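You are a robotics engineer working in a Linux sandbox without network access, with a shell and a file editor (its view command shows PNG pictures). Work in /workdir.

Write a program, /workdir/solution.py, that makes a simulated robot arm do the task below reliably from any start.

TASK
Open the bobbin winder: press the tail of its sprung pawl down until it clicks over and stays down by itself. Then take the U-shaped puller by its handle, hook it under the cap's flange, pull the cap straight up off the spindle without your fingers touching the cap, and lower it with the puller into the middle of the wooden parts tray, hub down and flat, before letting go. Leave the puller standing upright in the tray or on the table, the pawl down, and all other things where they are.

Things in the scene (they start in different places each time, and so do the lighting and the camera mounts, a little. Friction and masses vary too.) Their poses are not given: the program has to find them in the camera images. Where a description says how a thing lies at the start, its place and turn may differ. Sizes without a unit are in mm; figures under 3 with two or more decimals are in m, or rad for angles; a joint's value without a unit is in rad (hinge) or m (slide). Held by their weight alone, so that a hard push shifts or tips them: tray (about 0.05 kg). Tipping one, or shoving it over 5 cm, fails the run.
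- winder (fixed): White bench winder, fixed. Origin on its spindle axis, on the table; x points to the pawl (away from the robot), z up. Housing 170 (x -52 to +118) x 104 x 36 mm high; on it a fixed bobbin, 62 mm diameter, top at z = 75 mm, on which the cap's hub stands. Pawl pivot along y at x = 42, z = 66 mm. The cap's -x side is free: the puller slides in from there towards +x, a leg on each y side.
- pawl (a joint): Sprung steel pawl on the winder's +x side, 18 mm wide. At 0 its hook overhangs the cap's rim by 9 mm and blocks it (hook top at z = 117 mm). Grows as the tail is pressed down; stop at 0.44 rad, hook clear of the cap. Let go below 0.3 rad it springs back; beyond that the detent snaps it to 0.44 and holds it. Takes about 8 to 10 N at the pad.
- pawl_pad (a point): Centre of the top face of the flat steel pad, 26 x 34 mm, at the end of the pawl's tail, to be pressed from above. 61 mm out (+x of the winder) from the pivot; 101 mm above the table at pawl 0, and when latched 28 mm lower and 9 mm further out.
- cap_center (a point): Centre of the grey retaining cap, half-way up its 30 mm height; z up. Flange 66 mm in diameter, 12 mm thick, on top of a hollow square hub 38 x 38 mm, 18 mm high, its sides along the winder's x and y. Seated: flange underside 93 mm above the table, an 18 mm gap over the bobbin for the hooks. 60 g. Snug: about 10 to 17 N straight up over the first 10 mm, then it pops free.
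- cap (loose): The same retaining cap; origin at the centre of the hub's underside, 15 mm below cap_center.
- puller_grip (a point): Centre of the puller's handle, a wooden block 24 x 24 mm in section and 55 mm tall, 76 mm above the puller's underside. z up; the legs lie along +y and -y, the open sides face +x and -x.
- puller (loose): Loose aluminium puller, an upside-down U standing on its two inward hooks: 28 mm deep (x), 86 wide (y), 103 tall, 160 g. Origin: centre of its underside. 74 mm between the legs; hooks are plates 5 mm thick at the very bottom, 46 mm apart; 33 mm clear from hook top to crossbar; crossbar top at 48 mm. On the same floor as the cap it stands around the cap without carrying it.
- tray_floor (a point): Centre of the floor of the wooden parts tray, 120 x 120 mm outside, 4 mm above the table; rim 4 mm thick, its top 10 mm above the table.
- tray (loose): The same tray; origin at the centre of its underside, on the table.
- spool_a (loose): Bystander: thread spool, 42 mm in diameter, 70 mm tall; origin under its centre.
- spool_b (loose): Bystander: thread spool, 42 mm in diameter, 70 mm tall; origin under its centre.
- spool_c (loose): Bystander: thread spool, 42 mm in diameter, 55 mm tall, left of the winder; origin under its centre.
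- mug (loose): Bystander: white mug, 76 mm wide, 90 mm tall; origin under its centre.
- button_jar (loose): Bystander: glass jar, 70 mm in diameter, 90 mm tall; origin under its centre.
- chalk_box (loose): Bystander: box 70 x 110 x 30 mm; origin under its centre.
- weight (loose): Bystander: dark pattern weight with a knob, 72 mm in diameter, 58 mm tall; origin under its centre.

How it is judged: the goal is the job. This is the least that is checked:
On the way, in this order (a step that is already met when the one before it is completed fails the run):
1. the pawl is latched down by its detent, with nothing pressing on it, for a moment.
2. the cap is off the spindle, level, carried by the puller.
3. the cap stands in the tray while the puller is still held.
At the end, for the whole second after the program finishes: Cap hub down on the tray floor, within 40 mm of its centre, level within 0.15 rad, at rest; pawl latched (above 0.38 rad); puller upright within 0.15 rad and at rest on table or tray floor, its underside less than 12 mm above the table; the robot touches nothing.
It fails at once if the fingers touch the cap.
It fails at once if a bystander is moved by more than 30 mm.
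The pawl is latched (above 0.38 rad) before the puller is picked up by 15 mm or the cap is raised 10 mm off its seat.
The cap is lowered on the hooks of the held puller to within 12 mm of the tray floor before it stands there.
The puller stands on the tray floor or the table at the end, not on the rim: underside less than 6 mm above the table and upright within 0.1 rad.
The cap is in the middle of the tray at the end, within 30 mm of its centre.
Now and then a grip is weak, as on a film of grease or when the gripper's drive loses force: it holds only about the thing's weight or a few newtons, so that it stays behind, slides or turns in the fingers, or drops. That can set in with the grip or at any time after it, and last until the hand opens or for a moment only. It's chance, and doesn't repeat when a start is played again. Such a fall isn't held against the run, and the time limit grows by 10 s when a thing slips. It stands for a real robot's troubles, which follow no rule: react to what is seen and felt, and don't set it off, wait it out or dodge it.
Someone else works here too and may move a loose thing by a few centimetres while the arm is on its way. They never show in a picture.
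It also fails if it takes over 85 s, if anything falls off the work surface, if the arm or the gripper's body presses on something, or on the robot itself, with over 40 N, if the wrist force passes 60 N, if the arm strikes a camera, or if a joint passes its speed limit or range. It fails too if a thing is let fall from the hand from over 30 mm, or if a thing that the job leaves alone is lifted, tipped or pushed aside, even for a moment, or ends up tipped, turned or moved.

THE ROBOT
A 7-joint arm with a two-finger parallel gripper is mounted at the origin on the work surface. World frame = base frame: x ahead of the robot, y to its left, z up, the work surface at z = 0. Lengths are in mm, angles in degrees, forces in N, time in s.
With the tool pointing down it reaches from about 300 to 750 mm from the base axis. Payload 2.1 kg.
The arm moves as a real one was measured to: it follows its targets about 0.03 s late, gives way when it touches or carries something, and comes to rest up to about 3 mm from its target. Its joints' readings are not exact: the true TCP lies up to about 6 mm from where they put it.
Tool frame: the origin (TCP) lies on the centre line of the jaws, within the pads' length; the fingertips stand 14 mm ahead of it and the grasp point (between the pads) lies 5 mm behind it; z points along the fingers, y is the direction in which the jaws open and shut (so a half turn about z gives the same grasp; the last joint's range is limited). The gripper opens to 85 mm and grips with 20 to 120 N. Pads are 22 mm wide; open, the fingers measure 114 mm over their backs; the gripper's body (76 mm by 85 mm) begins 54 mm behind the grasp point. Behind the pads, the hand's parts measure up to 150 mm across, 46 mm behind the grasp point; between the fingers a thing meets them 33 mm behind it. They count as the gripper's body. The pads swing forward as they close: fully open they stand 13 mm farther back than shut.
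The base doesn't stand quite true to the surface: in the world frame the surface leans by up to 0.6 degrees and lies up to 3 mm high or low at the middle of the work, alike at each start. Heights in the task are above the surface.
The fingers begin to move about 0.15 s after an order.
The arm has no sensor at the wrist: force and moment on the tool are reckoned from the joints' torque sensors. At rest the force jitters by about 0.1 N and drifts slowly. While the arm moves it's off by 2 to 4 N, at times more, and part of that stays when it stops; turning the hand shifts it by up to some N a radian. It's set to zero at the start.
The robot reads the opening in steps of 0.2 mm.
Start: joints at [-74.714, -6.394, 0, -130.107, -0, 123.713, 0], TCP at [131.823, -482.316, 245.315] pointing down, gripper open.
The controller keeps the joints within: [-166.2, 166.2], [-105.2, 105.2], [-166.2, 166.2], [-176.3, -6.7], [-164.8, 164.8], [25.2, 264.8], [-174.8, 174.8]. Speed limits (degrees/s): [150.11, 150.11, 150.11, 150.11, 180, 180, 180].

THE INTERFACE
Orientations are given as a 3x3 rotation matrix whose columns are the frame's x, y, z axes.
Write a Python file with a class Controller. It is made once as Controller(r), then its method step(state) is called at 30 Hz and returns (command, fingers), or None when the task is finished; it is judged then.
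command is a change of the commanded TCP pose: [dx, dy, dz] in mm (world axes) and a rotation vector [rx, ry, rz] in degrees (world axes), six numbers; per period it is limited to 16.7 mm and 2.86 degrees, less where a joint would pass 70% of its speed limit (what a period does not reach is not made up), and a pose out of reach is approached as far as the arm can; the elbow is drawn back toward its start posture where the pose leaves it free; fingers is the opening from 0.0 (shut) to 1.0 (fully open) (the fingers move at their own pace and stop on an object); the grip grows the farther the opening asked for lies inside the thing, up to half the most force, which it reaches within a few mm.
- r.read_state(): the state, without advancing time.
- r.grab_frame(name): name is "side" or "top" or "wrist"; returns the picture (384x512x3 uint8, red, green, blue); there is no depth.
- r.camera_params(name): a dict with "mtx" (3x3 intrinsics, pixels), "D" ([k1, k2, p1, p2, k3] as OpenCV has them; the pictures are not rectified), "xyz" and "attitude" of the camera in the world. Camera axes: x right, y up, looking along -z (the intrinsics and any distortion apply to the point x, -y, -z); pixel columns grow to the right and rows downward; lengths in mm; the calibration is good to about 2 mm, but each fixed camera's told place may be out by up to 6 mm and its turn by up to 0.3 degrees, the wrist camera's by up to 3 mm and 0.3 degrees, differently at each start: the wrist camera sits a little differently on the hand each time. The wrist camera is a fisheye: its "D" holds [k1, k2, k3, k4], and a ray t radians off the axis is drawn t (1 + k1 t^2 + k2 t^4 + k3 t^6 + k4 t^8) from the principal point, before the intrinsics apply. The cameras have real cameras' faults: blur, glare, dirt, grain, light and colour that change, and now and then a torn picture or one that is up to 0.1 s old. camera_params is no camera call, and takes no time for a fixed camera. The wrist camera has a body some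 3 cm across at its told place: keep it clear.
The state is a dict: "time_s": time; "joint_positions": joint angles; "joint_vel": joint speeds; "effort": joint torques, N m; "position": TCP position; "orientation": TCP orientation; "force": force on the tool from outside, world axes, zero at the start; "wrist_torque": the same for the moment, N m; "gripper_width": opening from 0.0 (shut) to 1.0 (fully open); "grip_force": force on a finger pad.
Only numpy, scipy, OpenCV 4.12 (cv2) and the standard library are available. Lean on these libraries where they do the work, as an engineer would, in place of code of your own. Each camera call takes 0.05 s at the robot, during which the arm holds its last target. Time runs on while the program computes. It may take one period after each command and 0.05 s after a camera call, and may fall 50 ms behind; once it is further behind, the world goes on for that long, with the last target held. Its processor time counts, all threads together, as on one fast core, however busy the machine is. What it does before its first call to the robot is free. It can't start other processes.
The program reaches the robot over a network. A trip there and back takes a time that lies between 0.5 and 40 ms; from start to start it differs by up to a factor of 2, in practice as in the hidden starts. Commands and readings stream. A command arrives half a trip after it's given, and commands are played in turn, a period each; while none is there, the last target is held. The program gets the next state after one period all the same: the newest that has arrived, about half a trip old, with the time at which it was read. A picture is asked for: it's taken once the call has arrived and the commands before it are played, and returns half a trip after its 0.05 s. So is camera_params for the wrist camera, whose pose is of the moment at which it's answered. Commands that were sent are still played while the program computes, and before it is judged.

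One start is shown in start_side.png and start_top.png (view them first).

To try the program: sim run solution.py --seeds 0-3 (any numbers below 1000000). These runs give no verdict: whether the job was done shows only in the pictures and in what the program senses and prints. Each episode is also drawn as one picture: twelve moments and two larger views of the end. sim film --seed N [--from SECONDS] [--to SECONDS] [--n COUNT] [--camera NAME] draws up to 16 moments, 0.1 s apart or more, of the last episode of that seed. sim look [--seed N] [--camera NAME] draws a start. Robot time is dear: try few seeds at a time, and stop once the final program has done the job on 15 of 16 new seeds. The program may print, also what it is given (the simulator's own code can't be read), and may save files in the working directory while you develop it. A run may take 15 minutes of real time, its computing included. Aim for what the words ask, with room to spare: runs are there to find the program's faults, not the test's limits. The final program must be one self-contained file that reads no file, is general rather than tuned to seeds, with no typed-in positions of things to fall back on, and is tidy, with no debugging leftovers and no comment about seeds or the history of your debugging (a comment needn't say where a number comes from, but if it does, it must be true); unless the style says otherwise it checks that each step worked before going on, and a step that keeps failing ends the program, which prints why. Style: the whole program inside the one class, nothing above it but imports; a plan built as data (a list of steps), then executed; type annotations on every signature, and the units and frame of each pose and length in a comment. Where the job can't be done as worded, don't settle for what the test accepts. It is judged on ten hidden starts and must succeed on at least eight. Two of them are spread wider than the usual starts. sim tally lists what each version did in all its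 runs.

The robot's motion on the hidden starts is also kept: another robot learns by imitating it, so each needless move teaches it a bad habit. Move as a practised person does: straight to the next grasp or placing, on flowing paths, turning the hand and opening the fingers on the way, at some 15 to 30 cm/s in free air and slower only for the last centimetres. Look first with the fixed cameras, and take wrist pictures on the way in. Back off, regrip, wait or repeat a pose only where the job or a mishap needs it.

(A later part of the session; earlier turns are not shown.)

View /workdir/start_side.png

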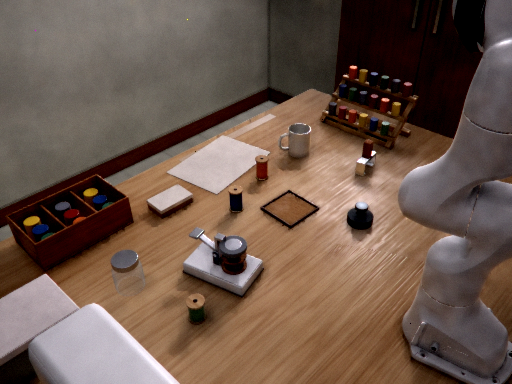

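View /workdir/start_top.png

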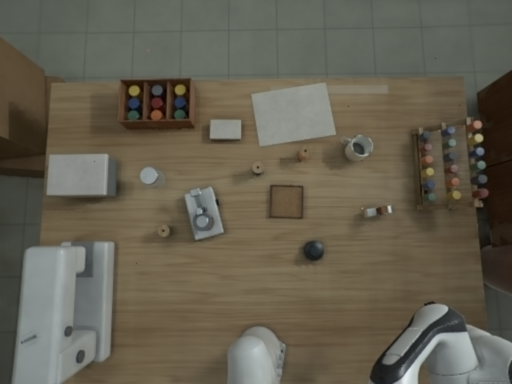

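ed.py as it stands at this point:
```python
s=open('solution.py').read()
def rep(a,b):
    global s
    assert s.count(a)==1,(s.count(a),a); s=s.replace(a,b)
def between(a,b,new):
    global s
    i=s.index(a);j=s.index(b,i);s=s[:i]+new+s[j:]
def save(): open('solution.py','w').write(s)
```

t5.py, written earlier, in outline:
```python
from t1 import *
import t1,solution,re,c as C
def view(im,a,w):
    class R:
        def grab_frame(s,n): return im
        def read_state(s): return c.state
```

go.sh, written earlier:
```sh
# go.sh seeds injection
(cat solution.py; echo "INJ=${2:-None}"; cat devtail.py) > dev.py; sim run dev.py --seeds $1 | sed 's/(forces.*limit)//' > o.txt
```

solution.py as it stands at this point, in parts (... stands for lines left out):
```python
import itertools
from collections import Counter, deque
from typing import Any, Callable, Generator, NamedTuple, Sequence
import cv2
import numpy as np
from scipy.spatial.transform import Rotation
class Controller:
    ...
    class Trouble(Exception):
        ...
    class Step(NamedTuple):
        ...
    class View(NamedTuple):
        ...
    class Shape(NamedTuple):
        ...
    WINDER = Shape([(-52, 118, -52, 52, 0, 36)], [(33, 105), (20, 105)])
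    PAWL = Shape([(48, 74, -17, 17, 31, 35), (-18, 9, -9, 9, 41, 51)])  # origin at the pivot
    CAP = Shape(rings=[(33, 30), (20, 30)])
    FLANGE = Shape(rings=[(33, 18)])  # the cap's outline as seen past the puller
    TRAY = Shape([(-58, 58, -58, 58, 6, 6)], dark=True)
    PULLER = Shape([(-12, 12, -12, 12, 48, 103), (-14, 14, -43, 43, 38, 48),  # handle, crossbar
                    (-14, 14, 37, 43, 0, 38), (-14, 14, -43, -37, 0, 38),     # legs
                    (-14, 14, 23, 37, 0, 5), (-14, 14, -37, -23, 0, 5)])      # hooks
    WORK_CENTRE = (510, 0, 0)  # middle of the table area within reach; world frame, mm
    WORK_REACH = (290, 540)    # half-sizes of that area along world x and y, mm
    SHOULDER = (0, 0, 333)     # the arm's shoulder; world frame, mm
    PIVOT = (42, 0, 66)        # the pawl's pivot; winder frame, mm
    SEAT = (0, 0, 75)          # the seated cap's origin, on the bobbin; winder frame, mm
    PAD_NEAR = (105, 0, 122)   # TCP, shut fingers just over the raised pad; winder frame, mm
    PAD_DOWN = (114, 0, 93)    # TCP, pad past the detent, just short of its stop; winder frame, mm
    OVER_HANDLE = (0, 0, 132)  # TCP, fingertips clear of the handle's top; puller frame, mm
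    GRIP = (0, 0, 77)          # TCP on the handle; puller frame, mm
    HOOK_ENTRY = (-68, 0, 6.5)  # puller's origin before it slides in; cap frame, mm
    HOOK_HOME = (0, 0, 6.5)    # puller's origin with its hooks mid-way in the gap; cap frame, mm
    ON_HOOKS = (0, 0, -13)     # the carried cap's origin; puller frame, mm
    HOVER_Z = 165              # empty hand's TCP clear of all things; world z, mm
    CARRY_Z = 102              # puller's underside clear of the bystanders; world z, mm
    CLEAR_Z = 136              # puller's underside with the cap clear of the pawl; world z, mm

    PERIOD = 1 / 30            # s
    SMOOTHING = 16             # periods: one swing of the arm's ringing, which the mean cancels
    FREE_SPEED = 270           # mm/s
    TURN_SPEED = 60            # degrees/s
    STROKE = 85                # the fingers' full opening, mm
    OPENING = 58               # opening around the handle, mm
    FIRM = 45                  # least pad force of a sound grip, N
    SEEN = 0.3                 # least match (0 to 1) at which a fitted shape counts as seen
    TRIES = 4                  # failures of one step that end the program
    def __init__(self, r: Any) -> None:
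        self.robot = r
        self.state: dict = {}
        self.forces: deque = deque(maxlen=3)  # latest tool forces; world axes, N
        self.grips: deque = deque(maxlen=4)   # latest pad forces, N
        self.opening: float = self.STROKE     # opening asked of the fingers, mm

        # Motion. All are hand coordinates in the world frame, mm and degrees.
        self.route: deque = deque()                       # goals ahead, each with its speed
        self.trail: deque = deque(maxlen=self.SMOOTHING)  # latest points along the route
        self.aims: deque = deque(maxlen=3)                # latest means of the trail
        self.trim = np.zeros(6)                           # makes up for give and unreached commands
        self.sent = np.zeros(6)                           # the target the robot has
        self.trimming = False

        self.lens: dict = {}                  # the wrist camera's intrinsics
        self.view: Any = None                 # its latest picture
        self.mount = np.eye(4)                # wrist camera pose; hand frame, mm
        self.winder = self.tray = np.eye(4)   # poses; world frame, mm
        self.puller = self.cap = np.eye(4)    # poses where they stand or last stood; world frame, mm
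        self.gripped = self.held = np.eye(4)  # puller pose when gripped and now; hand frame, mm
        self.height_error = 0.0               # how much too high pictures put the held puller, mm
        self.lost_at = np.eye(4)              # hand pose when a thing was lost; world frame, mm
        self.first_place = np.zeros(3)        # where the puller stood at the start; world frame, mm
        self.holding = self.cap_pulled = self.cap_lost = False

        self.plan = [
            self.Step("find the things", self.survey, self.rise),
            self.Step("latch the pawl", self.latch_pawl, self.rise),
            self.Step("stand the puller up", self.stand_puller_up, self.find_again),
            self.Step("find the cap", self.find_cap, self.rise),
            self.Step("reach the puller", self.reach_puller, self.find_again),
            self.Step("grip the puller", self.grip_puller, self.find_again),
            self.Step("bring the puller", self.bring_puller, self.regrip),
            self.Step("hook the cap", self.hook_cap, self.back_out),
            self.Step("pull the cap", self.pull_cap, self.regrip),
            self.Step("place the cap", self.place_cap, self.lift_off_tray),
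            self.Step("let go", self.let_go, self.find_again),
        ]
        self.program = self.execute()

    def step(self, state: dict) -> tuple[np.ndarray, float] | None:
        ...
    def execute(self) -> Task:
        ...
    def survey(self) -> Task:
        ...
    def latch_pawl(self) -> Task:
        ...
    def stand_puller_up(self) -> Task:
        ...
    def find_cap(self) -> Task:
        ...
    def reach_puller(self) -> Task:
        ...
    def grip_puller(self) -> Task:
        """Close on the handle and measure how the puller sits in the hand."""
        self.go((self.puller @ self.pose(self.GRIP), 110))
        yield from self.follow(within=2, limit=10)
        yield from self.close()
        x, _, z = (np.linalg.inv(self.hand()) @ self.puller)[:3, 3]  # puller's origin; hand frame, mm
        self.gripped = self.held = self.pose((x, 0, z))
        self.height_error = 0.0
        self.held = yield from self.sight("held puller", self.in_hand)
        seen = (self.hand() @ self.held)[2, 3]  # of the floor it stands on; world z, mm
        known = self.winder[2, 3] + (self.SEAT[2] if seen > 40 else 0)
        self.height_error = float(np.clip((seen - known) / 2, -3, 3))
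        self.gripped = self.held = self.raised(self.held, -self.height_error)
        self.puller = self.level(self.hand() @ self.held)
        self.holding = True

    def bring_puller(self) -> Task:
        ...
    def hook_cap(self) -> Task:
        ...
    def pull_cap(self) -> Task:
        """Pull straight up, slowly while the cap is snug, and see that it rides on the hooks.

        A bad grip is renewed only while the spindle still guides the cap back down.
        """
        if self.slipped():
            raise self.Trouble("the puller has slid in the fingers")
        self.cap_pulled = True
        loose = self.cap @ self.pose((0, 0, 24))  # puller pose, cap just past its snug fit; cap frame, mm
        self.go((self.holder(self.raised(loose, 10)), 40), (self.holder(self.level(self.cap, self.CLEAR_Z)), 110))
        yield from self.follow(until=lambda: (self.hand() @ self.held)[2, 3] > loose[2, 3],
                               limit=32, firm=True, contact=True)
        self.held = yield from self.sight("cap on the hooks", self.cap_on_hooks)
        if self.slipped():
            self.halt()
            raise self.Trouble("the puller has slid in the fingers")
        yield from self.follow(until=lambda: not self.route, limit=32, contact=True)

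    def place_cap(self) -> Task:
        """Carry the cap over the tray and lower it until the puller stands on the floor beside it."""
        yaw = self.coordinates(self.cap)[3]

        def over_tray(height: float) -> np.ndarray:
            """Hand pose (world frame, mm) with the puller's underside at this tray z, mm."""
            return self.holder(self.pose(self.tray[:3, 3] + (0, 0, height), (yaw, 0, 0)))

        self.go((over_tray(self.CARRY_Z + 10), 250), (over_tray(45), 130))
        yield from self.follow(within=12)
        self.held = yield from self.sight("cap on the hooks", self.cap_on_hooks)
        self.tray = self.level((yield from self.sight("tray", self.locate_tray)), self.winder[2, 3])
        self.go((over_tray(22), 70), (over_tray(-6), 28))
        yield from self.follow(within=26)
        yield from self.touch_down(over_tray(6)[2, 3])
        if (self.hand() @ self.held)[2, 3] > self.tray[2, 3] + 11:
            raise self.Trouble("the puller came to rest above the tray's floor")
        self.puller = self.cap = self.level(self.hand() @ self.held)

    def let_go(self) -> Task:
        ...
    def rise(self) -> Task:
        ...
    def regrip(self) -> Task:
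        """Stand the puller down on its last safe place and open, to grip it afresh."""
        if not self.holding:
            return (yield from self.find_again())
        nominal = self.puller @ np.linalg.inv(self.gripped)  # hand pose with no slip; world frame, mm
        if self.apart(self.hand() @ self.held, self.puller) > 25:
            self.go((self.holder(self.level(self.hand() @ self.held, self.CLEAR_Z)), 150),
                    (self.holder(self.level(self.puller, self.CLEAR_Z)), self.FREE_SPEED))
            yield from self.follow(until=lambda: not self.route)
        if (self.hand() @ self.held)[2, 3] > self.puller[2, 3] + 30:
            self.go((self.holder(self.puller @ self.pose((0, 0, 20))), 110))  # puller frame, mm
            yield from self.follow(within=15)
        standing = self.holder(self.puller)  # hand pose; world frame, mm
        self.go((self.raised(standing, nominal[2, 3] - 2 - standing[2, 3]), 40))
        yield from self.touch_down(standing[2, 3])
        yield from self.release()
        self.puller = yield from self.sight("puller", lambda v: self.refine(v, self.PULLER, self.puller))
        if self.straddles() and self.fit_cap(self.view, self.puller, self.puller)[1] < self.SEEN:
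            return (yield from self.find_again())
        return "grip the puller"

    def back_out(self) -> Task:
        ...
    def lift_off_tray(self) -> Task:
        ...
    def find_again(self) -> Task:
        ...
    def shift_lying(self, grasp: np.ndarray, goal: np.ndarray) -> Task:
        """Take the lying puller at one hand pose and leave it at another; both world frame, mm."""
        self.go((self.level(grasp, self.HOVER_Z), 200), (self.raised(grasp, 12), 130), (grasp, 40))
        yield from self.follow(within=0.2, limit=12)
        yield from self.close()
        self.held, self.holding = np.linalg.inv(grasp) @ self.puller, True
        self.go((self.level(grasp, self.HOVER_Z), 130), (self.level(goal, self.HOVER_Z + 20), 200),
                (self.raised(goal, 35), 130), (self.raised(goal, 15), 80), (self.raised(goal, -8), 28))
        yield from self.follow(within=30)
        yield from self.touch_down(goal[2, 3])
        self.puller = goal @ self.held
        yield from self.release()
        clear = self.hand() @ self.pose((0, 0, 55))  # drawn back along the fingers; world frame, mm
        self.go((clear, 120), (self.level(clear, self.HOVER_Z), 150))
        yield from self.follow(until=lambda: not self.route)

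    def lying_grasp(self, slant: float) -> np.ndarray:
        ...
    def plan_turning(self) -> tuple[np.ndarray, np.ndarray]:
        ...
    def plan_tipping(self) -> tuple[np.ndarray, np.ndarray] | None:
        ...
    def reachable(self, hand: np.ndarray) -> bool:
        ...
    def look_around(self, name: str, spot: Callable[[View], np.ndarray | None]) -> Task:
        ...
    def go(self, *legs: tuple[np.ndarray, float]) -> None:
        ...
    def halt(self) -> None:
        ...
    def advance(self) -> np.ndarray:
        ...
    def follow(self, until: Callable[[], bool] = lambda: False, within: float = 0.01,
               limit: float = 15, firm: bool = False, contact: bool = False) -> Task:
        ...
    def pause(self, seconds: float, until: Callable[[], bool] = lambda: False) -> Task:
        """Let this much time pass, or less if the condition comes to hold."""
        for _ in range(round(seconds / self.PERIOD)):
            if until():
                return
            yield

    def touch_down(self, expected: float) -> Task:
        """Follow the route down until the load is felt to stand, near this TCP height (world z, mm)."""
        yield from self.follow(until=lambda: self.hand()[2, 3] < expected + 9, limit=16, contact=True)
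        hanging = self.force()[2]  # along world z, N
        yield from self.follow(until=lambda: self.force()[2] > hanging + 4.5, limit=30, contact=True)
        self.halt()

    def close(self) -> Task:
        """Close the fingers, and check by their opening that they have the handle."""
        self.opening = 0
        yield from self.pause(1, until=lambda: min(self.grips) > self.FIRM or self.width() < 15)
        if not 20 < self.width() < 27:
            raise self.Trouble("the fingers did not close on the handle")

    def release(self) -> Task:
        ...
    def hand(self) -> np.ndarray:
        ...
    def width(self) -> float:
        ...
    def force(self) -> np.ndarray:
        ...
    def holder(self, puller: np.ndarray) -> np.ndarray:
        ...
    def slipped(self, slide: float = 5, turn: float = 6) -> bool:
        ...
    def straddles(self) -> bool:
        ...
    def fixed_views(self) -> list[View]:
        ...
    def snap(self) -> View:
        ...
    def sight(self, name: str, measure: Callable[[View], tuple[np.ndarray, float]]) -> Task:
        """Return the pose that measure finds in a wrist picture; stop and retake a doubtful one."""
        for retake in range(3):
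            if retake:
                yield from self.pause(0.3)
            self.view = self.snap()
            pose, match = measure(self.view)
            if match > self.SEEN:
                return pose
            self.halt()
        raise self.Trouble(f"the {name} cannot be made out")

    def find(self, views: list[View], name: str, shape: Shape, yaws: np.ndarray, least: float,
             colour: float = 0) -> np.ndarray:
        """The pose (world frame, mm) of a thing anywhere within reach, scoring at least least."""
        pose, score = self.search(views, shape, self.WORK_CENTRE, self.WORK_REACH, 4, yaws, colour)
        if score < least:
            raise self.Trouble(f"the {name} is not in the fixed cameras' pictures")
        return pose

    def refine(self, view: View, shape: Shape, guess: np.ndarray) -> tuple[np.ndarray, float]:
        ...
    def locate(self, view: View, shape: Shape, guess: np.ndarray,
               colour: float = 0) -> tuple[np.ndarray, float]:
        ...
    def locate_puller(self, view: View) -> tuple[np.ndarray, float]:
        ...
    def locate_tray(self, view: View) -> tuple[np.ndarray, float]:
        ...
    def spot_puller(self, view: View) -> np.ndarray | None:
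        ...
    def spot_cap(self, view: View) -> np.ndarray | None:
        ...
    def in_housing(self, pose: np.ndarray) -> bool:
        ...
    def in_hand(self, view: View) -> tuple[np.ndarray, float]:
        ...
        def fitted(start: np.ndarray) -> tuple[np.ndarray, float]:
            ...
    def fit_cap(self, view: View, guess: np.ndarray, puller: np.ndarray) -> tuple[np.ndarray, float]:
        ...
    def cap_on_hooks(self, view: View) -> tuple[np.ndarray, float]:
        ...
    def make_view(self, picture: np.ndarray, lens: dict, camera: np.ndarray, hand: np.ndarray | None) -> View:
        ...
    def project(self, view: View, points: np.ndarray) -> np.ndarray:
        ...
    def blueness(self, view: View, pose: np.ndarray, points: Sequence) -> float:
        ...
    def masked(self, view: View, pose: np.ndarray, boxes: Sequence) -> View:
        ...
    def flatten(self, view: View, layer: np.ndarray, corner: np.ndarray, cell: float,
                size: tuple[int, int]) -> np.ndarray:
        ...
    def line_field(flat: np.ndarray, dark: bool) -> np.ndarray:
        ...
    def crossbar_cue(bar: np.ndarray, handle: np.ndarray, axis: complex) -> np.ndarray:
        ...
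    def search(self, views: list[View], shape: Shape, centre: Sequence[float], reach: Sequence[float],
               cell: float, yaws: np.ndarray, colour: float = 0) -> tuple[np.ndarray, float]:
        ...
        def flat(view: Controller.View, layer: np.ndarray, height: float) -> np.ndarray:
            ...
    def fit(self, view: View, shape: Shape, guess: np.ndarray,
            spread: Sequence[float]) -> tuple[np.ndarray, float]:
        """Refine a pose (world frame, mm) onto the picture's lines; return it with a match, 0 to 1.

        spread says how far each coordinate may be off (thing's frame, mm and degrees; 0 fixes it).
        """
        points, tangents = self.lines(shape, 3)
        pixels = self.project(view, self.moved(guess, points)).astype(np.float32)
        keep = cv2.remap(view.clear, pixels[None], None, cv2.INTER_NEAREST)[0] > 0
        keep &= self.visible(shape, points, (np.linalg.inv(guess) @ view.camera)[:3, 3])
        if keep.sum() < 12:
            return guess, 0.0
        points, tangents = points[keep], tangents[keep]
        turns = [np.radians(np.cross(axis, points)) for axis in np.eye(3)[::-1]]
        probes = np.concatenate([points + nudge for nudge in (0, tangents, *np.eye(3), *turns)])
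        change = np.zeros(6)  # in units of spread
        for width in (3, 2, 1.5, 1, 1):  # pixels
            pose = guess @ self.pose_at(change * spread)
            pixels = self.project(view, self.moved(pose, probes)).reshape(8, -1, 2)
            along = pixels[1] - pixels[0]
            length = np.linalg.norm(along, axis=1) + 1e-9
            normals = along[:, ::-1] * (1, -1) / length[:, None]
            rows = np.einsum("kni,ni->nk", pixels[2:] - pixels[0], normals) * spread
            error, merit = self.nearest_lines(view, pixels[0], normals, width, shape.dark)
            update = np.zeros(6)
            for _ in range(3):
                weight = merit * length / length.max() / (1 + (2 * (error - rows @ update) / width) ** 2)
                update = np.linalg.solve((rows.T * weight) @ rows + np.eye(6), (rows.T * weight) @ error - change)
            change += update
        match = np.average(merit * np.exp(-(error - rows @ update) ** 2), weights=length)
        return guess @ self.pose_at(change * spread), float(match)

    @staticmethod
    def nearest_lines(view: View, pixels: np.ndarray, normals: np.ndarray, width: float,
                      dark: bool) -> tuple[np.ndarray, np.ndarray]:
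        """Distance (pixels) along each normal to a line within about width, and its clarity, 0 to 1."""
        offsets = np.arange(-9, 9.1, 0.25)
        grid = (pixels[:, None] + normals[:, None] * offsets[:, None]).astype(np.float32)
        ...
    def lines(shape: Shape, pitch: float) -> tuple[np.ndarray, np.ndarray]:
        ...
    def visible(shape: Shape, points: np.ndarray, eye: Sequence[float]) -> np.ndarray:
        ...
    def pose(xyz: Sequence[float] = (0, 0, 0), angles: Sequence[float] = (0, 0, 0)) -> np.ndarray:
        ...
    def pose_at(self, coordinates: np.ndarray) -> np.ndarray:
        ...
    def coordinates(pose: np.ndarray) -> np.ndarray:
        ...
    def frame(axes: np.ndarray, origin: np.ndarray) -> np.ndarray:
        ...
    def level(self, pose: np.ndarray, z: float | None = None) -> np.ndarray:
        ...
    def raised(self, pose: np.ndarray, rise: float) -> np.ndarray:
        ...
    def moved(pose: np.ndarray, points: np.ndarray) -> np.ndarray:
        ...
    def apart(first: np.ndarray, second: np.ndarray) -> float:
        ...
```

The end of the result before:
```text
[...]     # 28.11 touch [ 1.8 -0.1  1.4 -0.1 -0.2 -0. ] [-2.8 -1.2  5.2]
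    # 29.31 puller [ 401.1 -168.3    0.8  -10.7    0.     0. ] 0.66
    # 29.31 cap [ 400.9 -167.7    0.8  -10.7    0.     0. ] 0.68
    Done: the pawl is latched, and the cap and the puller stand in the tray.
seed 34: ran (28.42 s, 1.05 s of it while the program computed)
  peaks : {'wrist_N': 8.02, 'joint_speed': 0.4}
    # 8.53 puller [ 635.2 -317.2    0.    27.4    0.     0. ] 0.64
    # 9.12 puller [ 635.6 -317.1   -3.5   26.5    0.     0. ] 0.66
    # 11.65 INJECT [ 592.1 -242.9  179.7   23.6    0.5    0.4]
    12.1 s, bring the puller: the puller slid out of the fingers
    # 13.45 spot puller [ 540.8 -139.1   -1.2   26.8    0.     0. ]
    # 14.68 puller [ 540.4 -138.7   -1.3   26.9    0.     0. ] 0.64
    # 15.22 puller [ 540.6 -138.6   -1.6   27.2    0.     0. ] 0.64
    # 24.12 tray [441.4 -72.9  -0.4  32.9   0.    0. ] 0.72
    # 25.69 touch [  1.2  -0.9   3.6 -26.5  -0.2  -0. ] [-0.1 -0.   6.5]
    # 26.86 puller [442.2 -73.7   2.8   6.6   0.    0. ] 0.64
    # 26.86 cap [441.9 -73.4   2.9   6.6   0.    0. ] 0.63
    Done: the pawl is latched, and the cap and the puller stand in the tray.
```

```bash
cd /workdir; python3 - <<'E'
from ed import *
between("    def touch_down(","    def close(",'''    def touch_down(self, hanging: float) -> Task:
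        """Follow the route down until the load stands; hanging is the force (N, world z) before that."""
        yield from self.follow(until=lambda: self.force()[2] > hanging + 4.5, limit=35, contact=True)
        self.halt()

''')
rep("self.touch_down(goal[2, 3])","self.touch_down(self.force()[2])")
rep("self.touch_down(over_tray(6)[2, 3])","self.touch_down(self.force()[2])")
rep("self.touch_down(standing[2, 3])","self.touch_down(self.force()[2] if self.unloaded is None else self.unloaded)")
rep("        self.cap_pulled = True\n","        self.cap_pulled, self.unloaded = True, self.force()[2]\n")
rep("""        self.puller = self.level(self.hand() @ self.held)
        self.holding = True
""","""        self.puller = self.level(self.hand() @ self.held)
        self.holding, self.unloaded = True, None
""")
rep("        self.lost_at = np.eye(4) ","        self.unloaded: float | None = None    # tool force along world z before the pull, N\n        self.lost_at = np.eye(4) ")
save()
E
F='winder|hooks|STEP|drawn|printed| run$'
sh go.sh 32 "('pull the cap',18,25,4)"; grep -vE "$F|held" o.txt | cut -c1-200; sed -n 72,480p solution.py
```

```text
seed 32: ran (25.92 s, 0.38 s of it while the program computed)
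  peaks : {'wrist_N': 8.9, 'joint_speed': 0.33}
    # 8.7 puller [ 598.4 -341.1   -0.7  -11.2    0.     0. ] 0.64
    # 9.28 puller [ 598.8 -341.    -1.7  -10.     0.     0. ] 0.69
    # 16.25 INJECT [512.8 273.  167.   -7.    0.4  -0.2]
    16.5 s, pull the cap: the puller has slid in the fingers
    # 16.74 touch [ -5.3 277.2  98.1   0.3   0.5  -0.3] [1.5 0.6 1.7]
    # 17.01 puller [511.1 272.8  75.7  -6.2   0.    0. ] 0.6
    # 21.68 tray [483.8 -10.5  -0.5  -6.7   0.    0. ] 0.76
    # 23.19 touch [ 1.4  0.1  3.5 -0.3 -0.2  0.1] [0.9 0.3 3.7]
    # 24.36 puller [484.8 -11.2   4.2  -6.4   0.    0. ] 0.67
    # 24.36 cap [485.8 -11.5   4.2  -6.4   0.    0. ] 0.73
    Done: the pawl is latched, and the cap and the puller stand in the tray.
    PERIOD = 1 / 30            # s
    SMOOTHING = 16             # periods: one swing of the arm's ringing, which the mean cancels
    FREE_SPEED = 270           # mm/s
    TURN_SPEED = 60            # degrees/s
    STROKE = 85                # the fingers' full opening, mm
    OPENING = 58               # opening around the handle, mm
    FIRM = 45                  # least pad force of a sound grip, N
    SEEN = 0.3                 # least match (0 to 1) at which a fitted shape counts as seen
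    TRIES = 4                  # failures of one step that end the program

    def __init__(self, r: Any) -> None:
        self.robot = r
        self.state: dict = {}
        self.forces: deque = deque(maxlen=3)  # latest tool forces; world axes, N
        self.grips: deque = deque(maxlen=4)   # latest pad forces, N
        self.opening: float = self.STROKE     # opening asked of the fingers, mm

        # Motion. All are hand coordinates in the world frame, mm and degrees.
        self.route: deque = deque()                       # goals ahead, each with its speed
        self.trail: deque = deque(maxlen=self.SMOOTHING)  # latest points along the route
        self.aims: deque = deque(maxlen=3)                # latest means of the trail
        self.trim = np.zeros(6)                           # makes up for give and unreached commands
        self.sent = np.zeros(6)                           # the target the robot has
        self.trimming = False

        self.lens: dict = {}                  # the wrist camera's intrinsics
        self.view: Any = None                 # its latest picture
        self.mount = np.eye(4)                # wrist camera pose; hand frame, mm
        self.winder = self.tray = np.eye(4)   # poses; world frame, mm
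        self.puller = self.cap = np.eye(4)    # poses where they stand or last stood; world frame, mm
        self.gripped = self.held = np.eye(4)  # puller pose when gripped and now; hand frame, mm
        self.height_error = 0.0               # how much too high pictures put the held puller, mm
        self.unloaded: float | None = None    # tool force along world z before the pull, N
        self.lost_at = np.eye(4)              # hand pose when a thing was lost; world frame, mm
        self.first_place = np.zeros(3)        # where the puller stood at the start; world frame, mm
        self.holding = self.cap_pulled = self.cap_lost = False

        self.plan = [
            self.Step("find the things", self.survey, self.rise),
            self.Step("latch the pawl", self.latch_pawl, self.rise),
            self.Step("stand the puller up", self.stand_puller_up, self.find_again),
            self.Step("find the cap", self.find_cap, self.rise),
            self.Step("reach the puller", self.reach_puller, self.find_again),
            self.Step("grip the puller", self.grip_puller, self.find_again),
            self.Step("bring the puller", self.bring_puller, self.regrip),
            self.Step("hook the cap", self.hook_cap, self.back_out),
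            self.Step("pull the cap", self.pull_cap, self.regrip),
            self.Step("place the cap", self.place_cap, self.lift_off_tray),
            self.Step("let go", self.let_go, self.find_again),
        ]
        self.program = self.execute()

    def step(self, state: dict) -> tuple[np.ndarray, float] | None:
        """Run the plan for one period."""
        self.state = state
        self.forces.append(state["force"])
        self.grips.append(state["grip_force"])
        if not self.trail:
            self.sent = self.coordinates(self.hand())
            self.trail.extend([self.sent] * self.trail.maxlen)
            self.aims.extend([self.sent] * self.aims.maxlen)
        self.trimming = False
        try:
            next(self.program)
        except StopIteration:
            return None
        return self.advance(), self.opening / self.STROKE

    def execute(self) -> Task:
        """Work through the plan; after a failed step run its remedy and resume where that says."""
        names = [step.name for step in self.plan]
        failures: Counter = Counter()
        index, mending = 0, False
        while index < len(self.plan):
            step = self.plan[index]
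            try:
                if mending:
                    index, mending = names.index((yield from step.remedy()) or step.name), False
                else:
                    yield from step.action()
                    index += 1
            except self.Trouble as trouble:
                failures[step.name] += 1
                mending = True
                print(f"{self.state['time_s']:.1f} s, {step.name}: {trouble}")
                if failures[step.name] == self.TRIES:
                    print(f"Giving up: '{step.name}' failed {self.TRIES} times.")
                    return
        print("Done: the pawl is latched, and the cap and the puller stand in the tray.")

    # ------------------------------------------------------------------ steps

    def survey(self) -> Task:
        """Find the winder, the tray and the puller with the fixed cameras."""
        self.lens = self.robot.camera_params("wrist")
        self.mount = np.linalg.inv(self.hand()) @ self.frame(self.lens["attitude"], self.lens["xyz"])
        views = self.fixed_views()
        self.winder = self.find(views, "winder", self.WINDER, np.arange(-60, 61, 8), 0.25)
        rest = [self.masked(view, self.winder, self.WINDER.boxes) for view in views]
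        self.tray = self.find(rest, "tray", self.TRAY, np.arange(-45, 45, 7.5), 0.25)
        self.puller = self.find(views, "puller", self.PULLER, np.arange(-90, 90, 12), 0.5, colour=3)
        self.first_place = self.puller[:3, 3]
        yield

    def latch_pawl(self) -> Task:
        """Press the pad past the detent with shut fingers, and see that the pawl stays down."""
        self.opening = 0
        self.go((self.level(self.winder @ self.pose(self.PAD_NEAR), self.HOVER_Z), self.FREE_SPEED))
        yield from self.follow(within=8)
        self.winder = yield from self.sight("winder", lambda v: self.locate(v, self.WINDER, self.winder))
        self.go((self.winder @ self.pose(self.PAD_NEAR), 110), (self.winder @ self.pose(self.PAD_DOWN), 45))
        yield from self.follow(within=0.5, limit=22, contact=True)
        self.winder = yield from self.sight("winder", lambda v: self.refine(v, self.WINDER, self.winder))
        self.cap = self.winder @ self.pose(self.SEAT)
        angles = (25.2, 21, 12, 6, 0)  # of the pawl, degrees; the detent takes it from 17 on
        matches = [self.fit(self.view, self.PAWL, self.winder @ self.pose(self.PIVOT, (0, angle, 0)),
                            (1, 1, 1, 0, 0, 0))[1] for angle in angles]
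        if angles[np.argmax(matches)] < 17:
            raise self.Trouble("the pawl did not click over")

    def stand_puller_up(self) -> Task:
        """If the puller has fallen over, tip it upright, first turning it if the arm needs that."""
        if self.puller[2, 2] > 0.7:
            return
        if self.plan_tipping() is None:
            yield from self.shift_lying(*self.plan_turning())
        tipping = self.plan_tipping()
        if tipping is None:
            raise self.Trouble("the puller lies where the arm cannot tip it upright")
        yield from self.shift_lying(*tipping)
        x, y, _, yaw, _, _ = self.coordinates(self.puller)  # world frame, mm
        self.puller = self.pose((x, y, self.winder[2, 3]), ((yaw + 90) % 180 - 90, 0, 0))

    def find_cap(self) -> Task:
        """If the cap was lost with the puller, look where it stands."""
        if self.cap_lost:
            self.cap = yield from self.look_around("cap", self.spot_cap)
            self.cap_lost = False

    def reach_puller(self) -> Task:
        """Bring the open fingers down around the handle, following the puller if it was moved."""
        here = self.pose_at(self.aims[-1])  # world frame, mm
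        self.go((self.level(here, max(here[2, 3], self.HOVER_Z)), 170),
                (self.puller @ self.pose((0, 0, self.HOVER_Z)), self.FREE_SPEED))
        yield from self.follow(until=lambda: not self.route or self.hand()[2, 3] > here[2, 3] + 10, limit=25)
        self.opening = self.OPENING
        yield from self.follow(within=8)
        self.puller = yield from self.sight("puller", self.locate_puller)
        floor = self.puller[2, 3]  # world z, mm; kept, as a picture taken while sinking tells it badly

        self.go((self.puller @ self.pose(self.OVER_HANDLE), 100), (self.puller @ self.pose(self.GRIP), 110))
        yield from self.follow(until=lambda: self.hand()[2, 3] < floor + self.OVER_HANDLE[2] + 12, limit=10)
        before = self.puller
        self.puller = self.level((yield from self.sight("puller", self.locate_puller)), floor)
        if self.apart(self.puller, before) > 7:
            self.halt()
            self.go((self.puller @ self.pose(self.OVER_HANDLE), 120))
            yield from self.follow(within=3, limit=10)

    def grip_puller(self) -> Task:
        """Close on the handle and measure how the puller sits in the hand."""
        self.go((self.puller @ self.pose(self.GRIP), 110))
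        yield from self.follow(within=2, limit=10)
        yield from self.close()
        x, _, z = (np.linalg.inv(self.hand()) @ self.puller)[:3, 3]  # puller's origin; hand frame, mm
        self.gripped = self.held = self.pose((x, 0, z))
        self.height_error = 0.0
        self.held = yield from self.sight("held puller", self.in_hand)
        seen = (self.hand() @ self.held)[2, 3]  # of the floor it stands on; world z, mm
        known = self.winder[2, 3] + (self.SEAT[2] if seen > 40 else 0)
        self.height_error = float(np.clip((seen - known) / 2, -3, 3))
        self.gripped = self.held = self.raised(self.held, -self.height_error)
        self.puller = self.level(self.hand() @ self.held)
        self.holding, self.unloaded = True, None

    def bring_puller(self) -> Task:
        """Lift the puller, see that it comes along, and carry it round to the cap's free side."""
        if self.straddles():
            return
        side = np.sign((np.linalg.inv(self.cap) @ self.puller)[1, 3])
        corner = self.cap @ self.pose((-80, 60 * side, 0))  # clear of the winder; cap frame, mm
        self.go((self.holder(self.level(self.puller, self.CARRY_Z)), 180),
                (self.holder(self.level(corner, self.CARRY_Z)), self.FREE_SPEED))
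        start = self.hand()  # world frame, mm
        yield from self.follow(until=lambda: self.hand()[2, 3] > start[2, 3] + 10, firm=True)
        self.held = yield from self.sight("held puller", self.in_hand)
        if self.slipped():
            self.halt()
            raise self.Trouble("the puller stays behind")
        yield from self.follow(until=lambda: self.apart(self.hand(), start) > 5 or not self.route, firm=True)
        yield from self.follow(until=lambda: not self.route)

    def hook_cap(self) -> Task:
        """Slide the hooks in under the flange, and see that the cap is between the legs."""
        entry = self.cap @ self.pose(self.HOOK_ENTRY)  # puller pose; world frame, mm
        legs = []
        if not self.straddles():
            self.go((self.holder(entry), 130))
            yield from self.follow(within=14)
            self.held = yield from self.sight("held puller", self.in_hand)
            legs = [(self.holder(entry), 90)]
        self.go(*legs, (self.holder(self.cap @ self.pose(self.HOOK_HOME)), 65))
        yield from self.follow(within=0.7, limit=9)
        self.held = yield from self.sight("held puller", self.in_hand)
        x, y, z = (np.linalg.inv(self.cap) @ self.hand() @ self.held)[:3, 3]  # puller; cap frame, mm
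        if abs(x) > 8 or abs(y) > 6 or not -4 < z < 14:
            raise self.Trouble("the hooks are not under the flange")
        self.puller = self.cap

    def pull_cap(self) -> Task:
        """Pull straight up, slowly while the cap is snug, and see that it rides on the hooks.

        A bad grip is renewed only while the spindle still guides the cap back down.
        """
        if self.slipped():
            raise self.Trouble("the puller has slid in the fingers")
        self.cap_pulled, self.unloaded = True, self.force()[2]
        loose = self.cap @ self.pose((0, 0, 24))  # puller pose, cap just past its snug fit; cap frame, mm
        self.go((self.holder(self.raised(loose, 10)), 40), (self.holder(self.level(self.cap, self.CLEAR_Z)), 110))
        yield from self.follow(until=lambda: (self.hand() @ self.held)[2, 3] > loose[2, 3],
                               limit=32, firm=True, contact=True)
        self.held = yield from self.sight("cap on the hooks", self.cap_on_hooks)
        if self.slipped():
            self.halt()
            raise self.Trouble("the puller has slid in the fingers")
        yield from self.follow(until=lambda: not self.route, limit=32, contact=True)

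    def place_cap(self) -> Task:
        """Carry the cap over the tray and lower it until the puller stands on the floor beside it."""
        yaw = self.coordinates(self.cap)[3]

        def over_tray(height: float) -> np.ndarray:
            """Hand pose (world frame, mm) with the puller's underside at this tray z, mm."""
            return self.holder(self.pose(self.tray[:3, 3] + (0, 0, height), (yaw, 0, 0)))

        self.go((over_tray(self.CARRY_Z + 10), 250), (over_tray(45), 130))
        yield from self.follow(within=12)
        self.held = yield from self.sight("cap on the hooks", self.cap_on_hooks)
        self.tray = self.level((yield from self.sight("tray", self.locate_tray)), self.winder[2, 3])
        self.go((over_tray(22), 70), (over_tray(-6), 28))
        yield from self.follow(within=26)
        yield from self.touch_down(self.force()[2])
        if (self.hand() @ self.held)[2, 3] > self.tray[2, 3] + 11:
            raise self.Trouble("the puller came to rest above the tray's floor")
        self.puller = self.cap = self.level(self.hand() @ self.held)

    def let_go(self) -> Task:
        """Open, rise clear of the handle, and see that both stand in the middle of the tray."""
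        yield from self.release()
        self.go((self.puller @ self.pose((0, 0, 140)), 150))  # TCP clear of the handle; puller frame, mm
        yield from self.follow(within=0.5)
        self.puller = yield from self.sight("puller", self.locate_puller)
        self.cap = yield from self.sight("cap", lambda v: self.fit_cap(v, self.puller, self.puller))
        if self.apart(self.cap, self.tray) > 22:
            raise self.Trouble("the cap is not in the middle of the tray")

    # --------------------------------------------------------------- remedies

    def rise(self) -> Task:
        """Take the empty hand straight up, clear of everything."""
        here = self.pose_at(self.aims[-1])  # world frame, mm
        self.go((self.level(here, max(here[2, 3], self.HOVER_Z)), 150))
        yield from self.follow(within=5, limit=35)
        yield from self.pause(0.1)

    def regrip(self) -> Task:
        """Stand the puller down on its last safe place and open, to grip it afresh."""
        if not self.holding:
            return (yield from self.find_again())
        nominal = self.puller @ np.linalg.inv(self.gripped)  # hand pose with no slip; world frame, mm
        if self.apart(self.hand() @ self.held, self.puller) > 25:
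            self.go((self.holder(self.level(self.hand() @ self.held, self.CLEAR_Z)), 150),
                    (self.holder(self.level(self.puller, self.CLEAR_Z)), self.FREE_SPEED))
            yield from self.follow(until=lambda: not self.route)
        if (self.hand() @ self.held)[2, 3] > self.puller[2, 3] + 30:
            self.go((self.holder(self.puller @ self.pose((0, 0, 20))), 110))  # puller frame, mm
            yield from self.follow(within=15)
        standing = self.holder(self.puller)  # hand pose; world frame, mm
        self.go((self.raised(standing, nominal[2, 3] - 2 - standing[2, 3]), 40))
        yield from self.touch_down(self.force()[2] if self.unloaded is None else self.unloaded)
        yield from self.release()
        self.puller = yield from self.sight("puller", lambda v: self.refine(v, self.PULLER, self.puller))
        if self.straddles() and self.fit_cap(self.view, self.puller, self.puller)[1] < self.SEEN:
            return (yield from self.find_again())
        return "grip the puller"

    def back_out(self) -> Task:
        """Draw the puller back from the cap for another try, with a new grip if it sits badly."""
        if self.holding:
            entry = self.holder(self.cap @ self.pose(self.HOOK_ENTRY))  # hand pose; world frame, mm
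            entry[2, 3] = self.aims[-1][2]
            self.go((entry, 80))
            yield from self.follow(within=1)
            self.held = yield from self.sight("held puller", self.in_hand)
            if not self.straddles() and not self.slipped(25, 15):
                return None
        return (yield from self.regrip())

    def lift_off_tray(self) -> Task:
        """Raise the cap again for another try at the tray."""
        if not self.holding:
            return (yield from self.find_again())
        self.go((self.holder(self.level(self.hand() @ self.held, self.CLEAR_Z)), 120))
        yield from self.follow(within=1)
        if self.cap_on_hooks(self.snap())[1] < self.SEEN:
            self.puller = self.pose(self.tray[:3, 3] + (0, 0, 4), self.coordinates(self.cap)[3:])
            yield from self.regrip()
            return (yield from self.find_again())
        return None

    def find_again(self) -> Task:
        """Open the hand and look where the puller is now."""
        self.lost_at, self.cap_lost = self.level(self.hand()), self.cap_pulled
        yield from self.release()
        self.puller = yield from self.look_around("puller", self.spot_puller)
        if self.cap_lost:  # it will be near the puller's foot
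            self.cap = self.pose(self.puller[:3, 3], self.coordinates(self.cap)[3:])
        return "stand the puller up"

    def shift_lying(self, grasp: np.ndarray, goal: np.ndarray) -> Task:
        """Take the lying puller at one hand pose and leave it at another; both world frame, mm."""
        self.go((self.level(grasp, self.HOVER_Z), 200), (self.raised(grasp, 12), 130), (grasp, 40))
        yield from self.follow(within=0.2, limit=12)
        yield from self.close()
        self.held, self.holding = np.linalg.inv(grasp) @ self.puller, True
        self.go((self.level(grasp, self.HOVER_Z), 130), (self.level(goal, self.HOVER_Z + 20), 200),
                (self.raised(goal, 35), 130), (self.raised(goal, 15), 80), (self.raised(goal, -8), 28))
        yield from self.follow(within=30)
        yield from self.touch_down(self.force()[2])
        self.puller = goal @ self.held
        yield from self.release()
        clear = self.hand() @ self.pose((0, 0, 55))  # drawn back along the fingers; world frame, mm
        self.go((clear, 120), (self.level(clear, self.HOVER_Z), 150))
        yield from self.follow(until=lambda: not self.route)

    def lying_grasp(self, slant: float) -> np.ndarray:
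        """Hand pose (world frame, mm) on the lying handle, leaning slant degrees the way it points."""
        up = self.puller[:3, 2]  # the handle's direction, world axes
        lean = 1 if up[:2] @ self.puller[:2, 3] > 0 else -1
        middle = self.moved(self.puller, np.array([0, 0, 80]))  # of the handle; world frame, mm
        return self.pose(middle + (0, 0, 8), (np.degrees(np.arctan2(lean * up[1], lean * up[0])), lean * slant, 0))

    def plan_turning(self) -> tuple[np.ndarray, np.ndarray]:
        """Hand poses (world frame, mm) to turn the lying puller across the arm, handle off the winder."""
        grasp = self.lying_grasp(0)
        middle = self.moved(self.puller, np.array([0, 0, 45]))  # of the puller; world frame, mm
        away = (middle - self.winder[:3, 3]) * (1, 1, 0)        # world axes, mm
        away *= np.clip(150 / np.linalg.norm(away) - 1, 0, 0.4)
        turn = np.degrees(np.arctan2(middle[1], middle[0])) - self.coordinates(grasp)[3]
        goals = [self.pose(middle + away, (turn + across, 0, 0)) @ self.pose(-middle) @ grasp for across in (-70, 70)]
        return grasp, max(goals, key=lambda goal: self.apart(goal, self.winder))

    def plan_tipping(self) -> tuple[np.ndarray, np.ndarray] | None:
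        """Hand poses (world frame, mm), a quarter turn apart, to take the lying puller and stand it.

        It is stood where it lies or where it first stood, since those places are free.
        """
        grasp = self.lying_grasp(45)
        _, _, _, yaw, slant, _ = self.coordinates(grasp)
        places = [*self.moved(self.puller, np.outer((20, 70), (0, 0, 1))), self.first_place]  # world frame, mm
        options = []
        for place, turn in itertools.product(places, (0, -30, 30, -60, 60)):
            goal = self.pose(angles=(yaw + turn, -slant, 0))
            goal[:3, 3] = (*place[:2], self.winder[2, 3]) - (goal @ np.linalg.inv(grasp) @ self.puller)[:3, 3]
            if abs(yaw + turn) < 130 and self.reachable(grasp) and self.reachable(goal):
                spot, body = self.pose(place), goal @ self.pose((0, 0, 90))  # world frame, mm
                room = min(self.apart(body, self.winder) - 120, self.apart(spot, self.winder) - 110,
                           self.apart(spot, self.tray) - 120, self.apart(spot, self.cap) - 90, 20)  # mm
                options.append((room - 0.1 * abs(turn) - 0.02 * self.apart(spot, self.puller), goal))
        return (grasp, max(options, key=lambda option: option[0])[1]) if options else None

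    def reachable(self, hand: np.ndarray) -> bool:
        """Whether a hand pose (world frame, mm) keeps the elbow well away from both its limits."""
        inward = np.cross(hand[:3, 2], np.cross((0, 0, 1), hand[:3, 3]))
        wrist = hand[:3, 3] + 267 * hand[:3, 2] + 88 * inward / np.linalg.norm(inward)  # world frame, mm
        return 290 < np.linalg.norm(wrist - self.SHOULDER) < 640

    def look_around(self, name: str, spot: Callable[[View], np.ndarray | None]) -> Task:
        """Return the pose (world frame, mm) that spot finds from above where a thing was lost."""
        height = self.HOVER_Z + (self.SEAT[2] if self.apart(self.lost_at, self.winder) < 130 else 0)
        above = self.level(self.lost_at, max(height, self.lost_at[2, 3]))  # hand pose; world frame, mm
        for ahead in (0, 80):  # the second place shows what the fingers hide from the first; hand x, mm
            here = self.pose_at(self.aims[-1])  # world frame, mm
            self.go((self.level(here, max(above[2, 3], here[2, 3])), 150), (above @ self.pose((ahead, 0, 0)), 200))
            yield from self.follow(limit=25)
            yield from self.pause(0.1)
            found = spot(self.snap())
            if found is not None:
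                return found
        raise self.Trouble(f"the {name} cannot be found in a pose in which it can be taken")

    # ----------------------------------------------------------------- motion

    def go(self, *legs: tuple[np.ndarray, float]) -> None:
        """Set the route: hand poses (world frame, mm), each with the speed towards it."""
        self.route = deque((self.coordinates(pose), speed) for pose, speed in legs)

    def halt(self) -> None:
        """Stop at once."""
        self.route.clear()
        self.trail.extend([self.aims[-1]] * self.trail.maxlen)

    def advance(self) -> np.ndarray:
        """Move one period along the route, smoothed; return the command (world axes, mm, degrees)."""
        lead, time_left = self.trail[-1], self.PERIOD
        while self.route and time_left > 0:
            goal, speed = self.route[0]
            need = max(np.linalg.norm(goal[:3] - lead[:3]) / speed,
                       np.linalg.norm(goal[3:] - lead[3:]) / self.TURN_SPEED)
```

```bash
cd /workdir; python3 - <<'E'
from ed import *
between("        for retake in range(3):","    def find(self",'''        for _ in range(3):
            self.view = self.snap()
            pose, match = measure(self.view)
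            if match > self.SEEN:
                return pose
            route = deque([(self.trail[-1], 100), *self.route])
            self.halt()
            yield from self.pause(0.3)
            self.route = route
        self.halt()
        raise self.Trouble(f"the {name} cannot be made out")

''')
between("        side = np.sign(","        start = self.hand()",'''        x, y, _ = (np.linalg.inv(self.cap) @ self.puller)[:3, 3]  # cap frame, mm
        corner = (-80, np.copysign(60, y), 0)                     # short of the entry; cap frame, mm
        way = np.linspace((x, y, 0), corner, 40)                  # cap frame, mm
        room = np.hypot(way[:, 0] - np.clip(way[:, 0], 0, 70), way[:, 1]).min()  # from cap and pawl, mm
        height = self.CARRY_Z if room > 90 else self.CLEAR_Z      # world z, mm
        self.go((self.holder(self.level(self.puller, height)), 180),
                (self.holder(self.level(self.cap @ self.pose(corner), height)), self.FREE_SPEED))
''')
rep("CLEAR_Z = 136              # puller's underside with the cap clear of the pawl; world z, mm","CLEAR_Z = 145              # puller's underside, it and the cap clear of the pawl; world z, mm")
rep('''        self.go((over_tray(self.CARRY_Z + 10), 250), (over_tray(45), 130))
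''','''        top, arrival = self.holder(self.level(self.cap, self.CLEAR_Z)), over_tray(self.CARRY_Z + 10)  # world, mm
        legs = [(arrival, 250), (over_tray(45), 130)]
        if self.apart(self.hand(), top) < 20 and self.apart(top, arrival) > 100:
            past_pawl = top.copy()  # still at full height; hand pose, world frame, mm
            past_pawl[:2, 3] += (arrival - top)[:2, 3] * 90 / self.apart(top, arrival)
            legs.insert(0, (past_pawl, 250))
        self.go(*legs)
''')
rep("        failures: Counter = Counter()\n","")
s2=None
import ed
ed.s=ed.s.replace("failures[step.name]","self.failures[step.name]")
rep("        self.program = self.execute()","        self.failures: Counter = Counter()  # by step name\n        self.program = self.execute()")
rep('''        self.go((self.winder @ self.pose(self.PAD_NEAR), 110), (self.winder @ self.pose(self.PAD_DOWN), 45))
''','''        deeper = 2 * self.failures["latch the pawl"]  # along world z, mm
        self.go((self.winder @ self.pose(self.PAD_NEAR), 110),
                (self.raised(self.winder @ self.pose(self.PAD_DOWN), -deeper), 45))
''')
save()
E
cat > t12.py <<'E'
from t5 import *
M=[];U=[];seen=set()
for f in sorted(glob.glob('data/r_*'))[::-1]:
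    e=pickle.load(open(f,'rb'));W=list(notes(e,' winder ['))
    if len(W)<2 or tuple((W[1][1][:2]//6)) in seen: continue
    seen.add(tuple(W[1][1][:2]//6))
    for (v,q,_),L in zip(W,(U,M)):
        w,_=c.refine(v,c.WINDER,c.pose_at(q));m=[c.fit(v,c.PAWL,w@c.pose(c.PIVOT,(0,a,0)),(1,1,1,0,0,0))[1] for a in(25.2,21,12,6,0)];L.append(max(m[:2])-max(m[2:]))
print(len(M),np.sort(M).round(2).tolist());print(np.sort(U).round(2).tolist())
E
python3 t12.py
```

```text
33 [0.06, 0.06, 0.06, 0.07, 0.07, 0.08, 0.08, 0.08, 0.09, 0.1, 0.1, 0.1, 0.1, 0.11, 0.12, 0.12, 0.12, 0.12, 0.12, 0.13, 0.13, 0.13, 0.13, 0.13, 0.13, 0.13, 0.13, 0.13, 0.14, 0.14, 0.15, 0.16, 0.21]
[-0.27, -0.26, -0.23, -0.22, -0.22, -0.22, -0.21, -0.2, -0.19, -0.19, -0.19, -0.19, -0.19, -0.19, -0.18, -0.18, -0.17, -0.17, -0.16, -0.16, -0.15, -0.14, -0.14, -0.14, -0.13, -0.13, -0.12, -0.11, -0.11, -0.1, -0.09, -0.09, 0.01]
```

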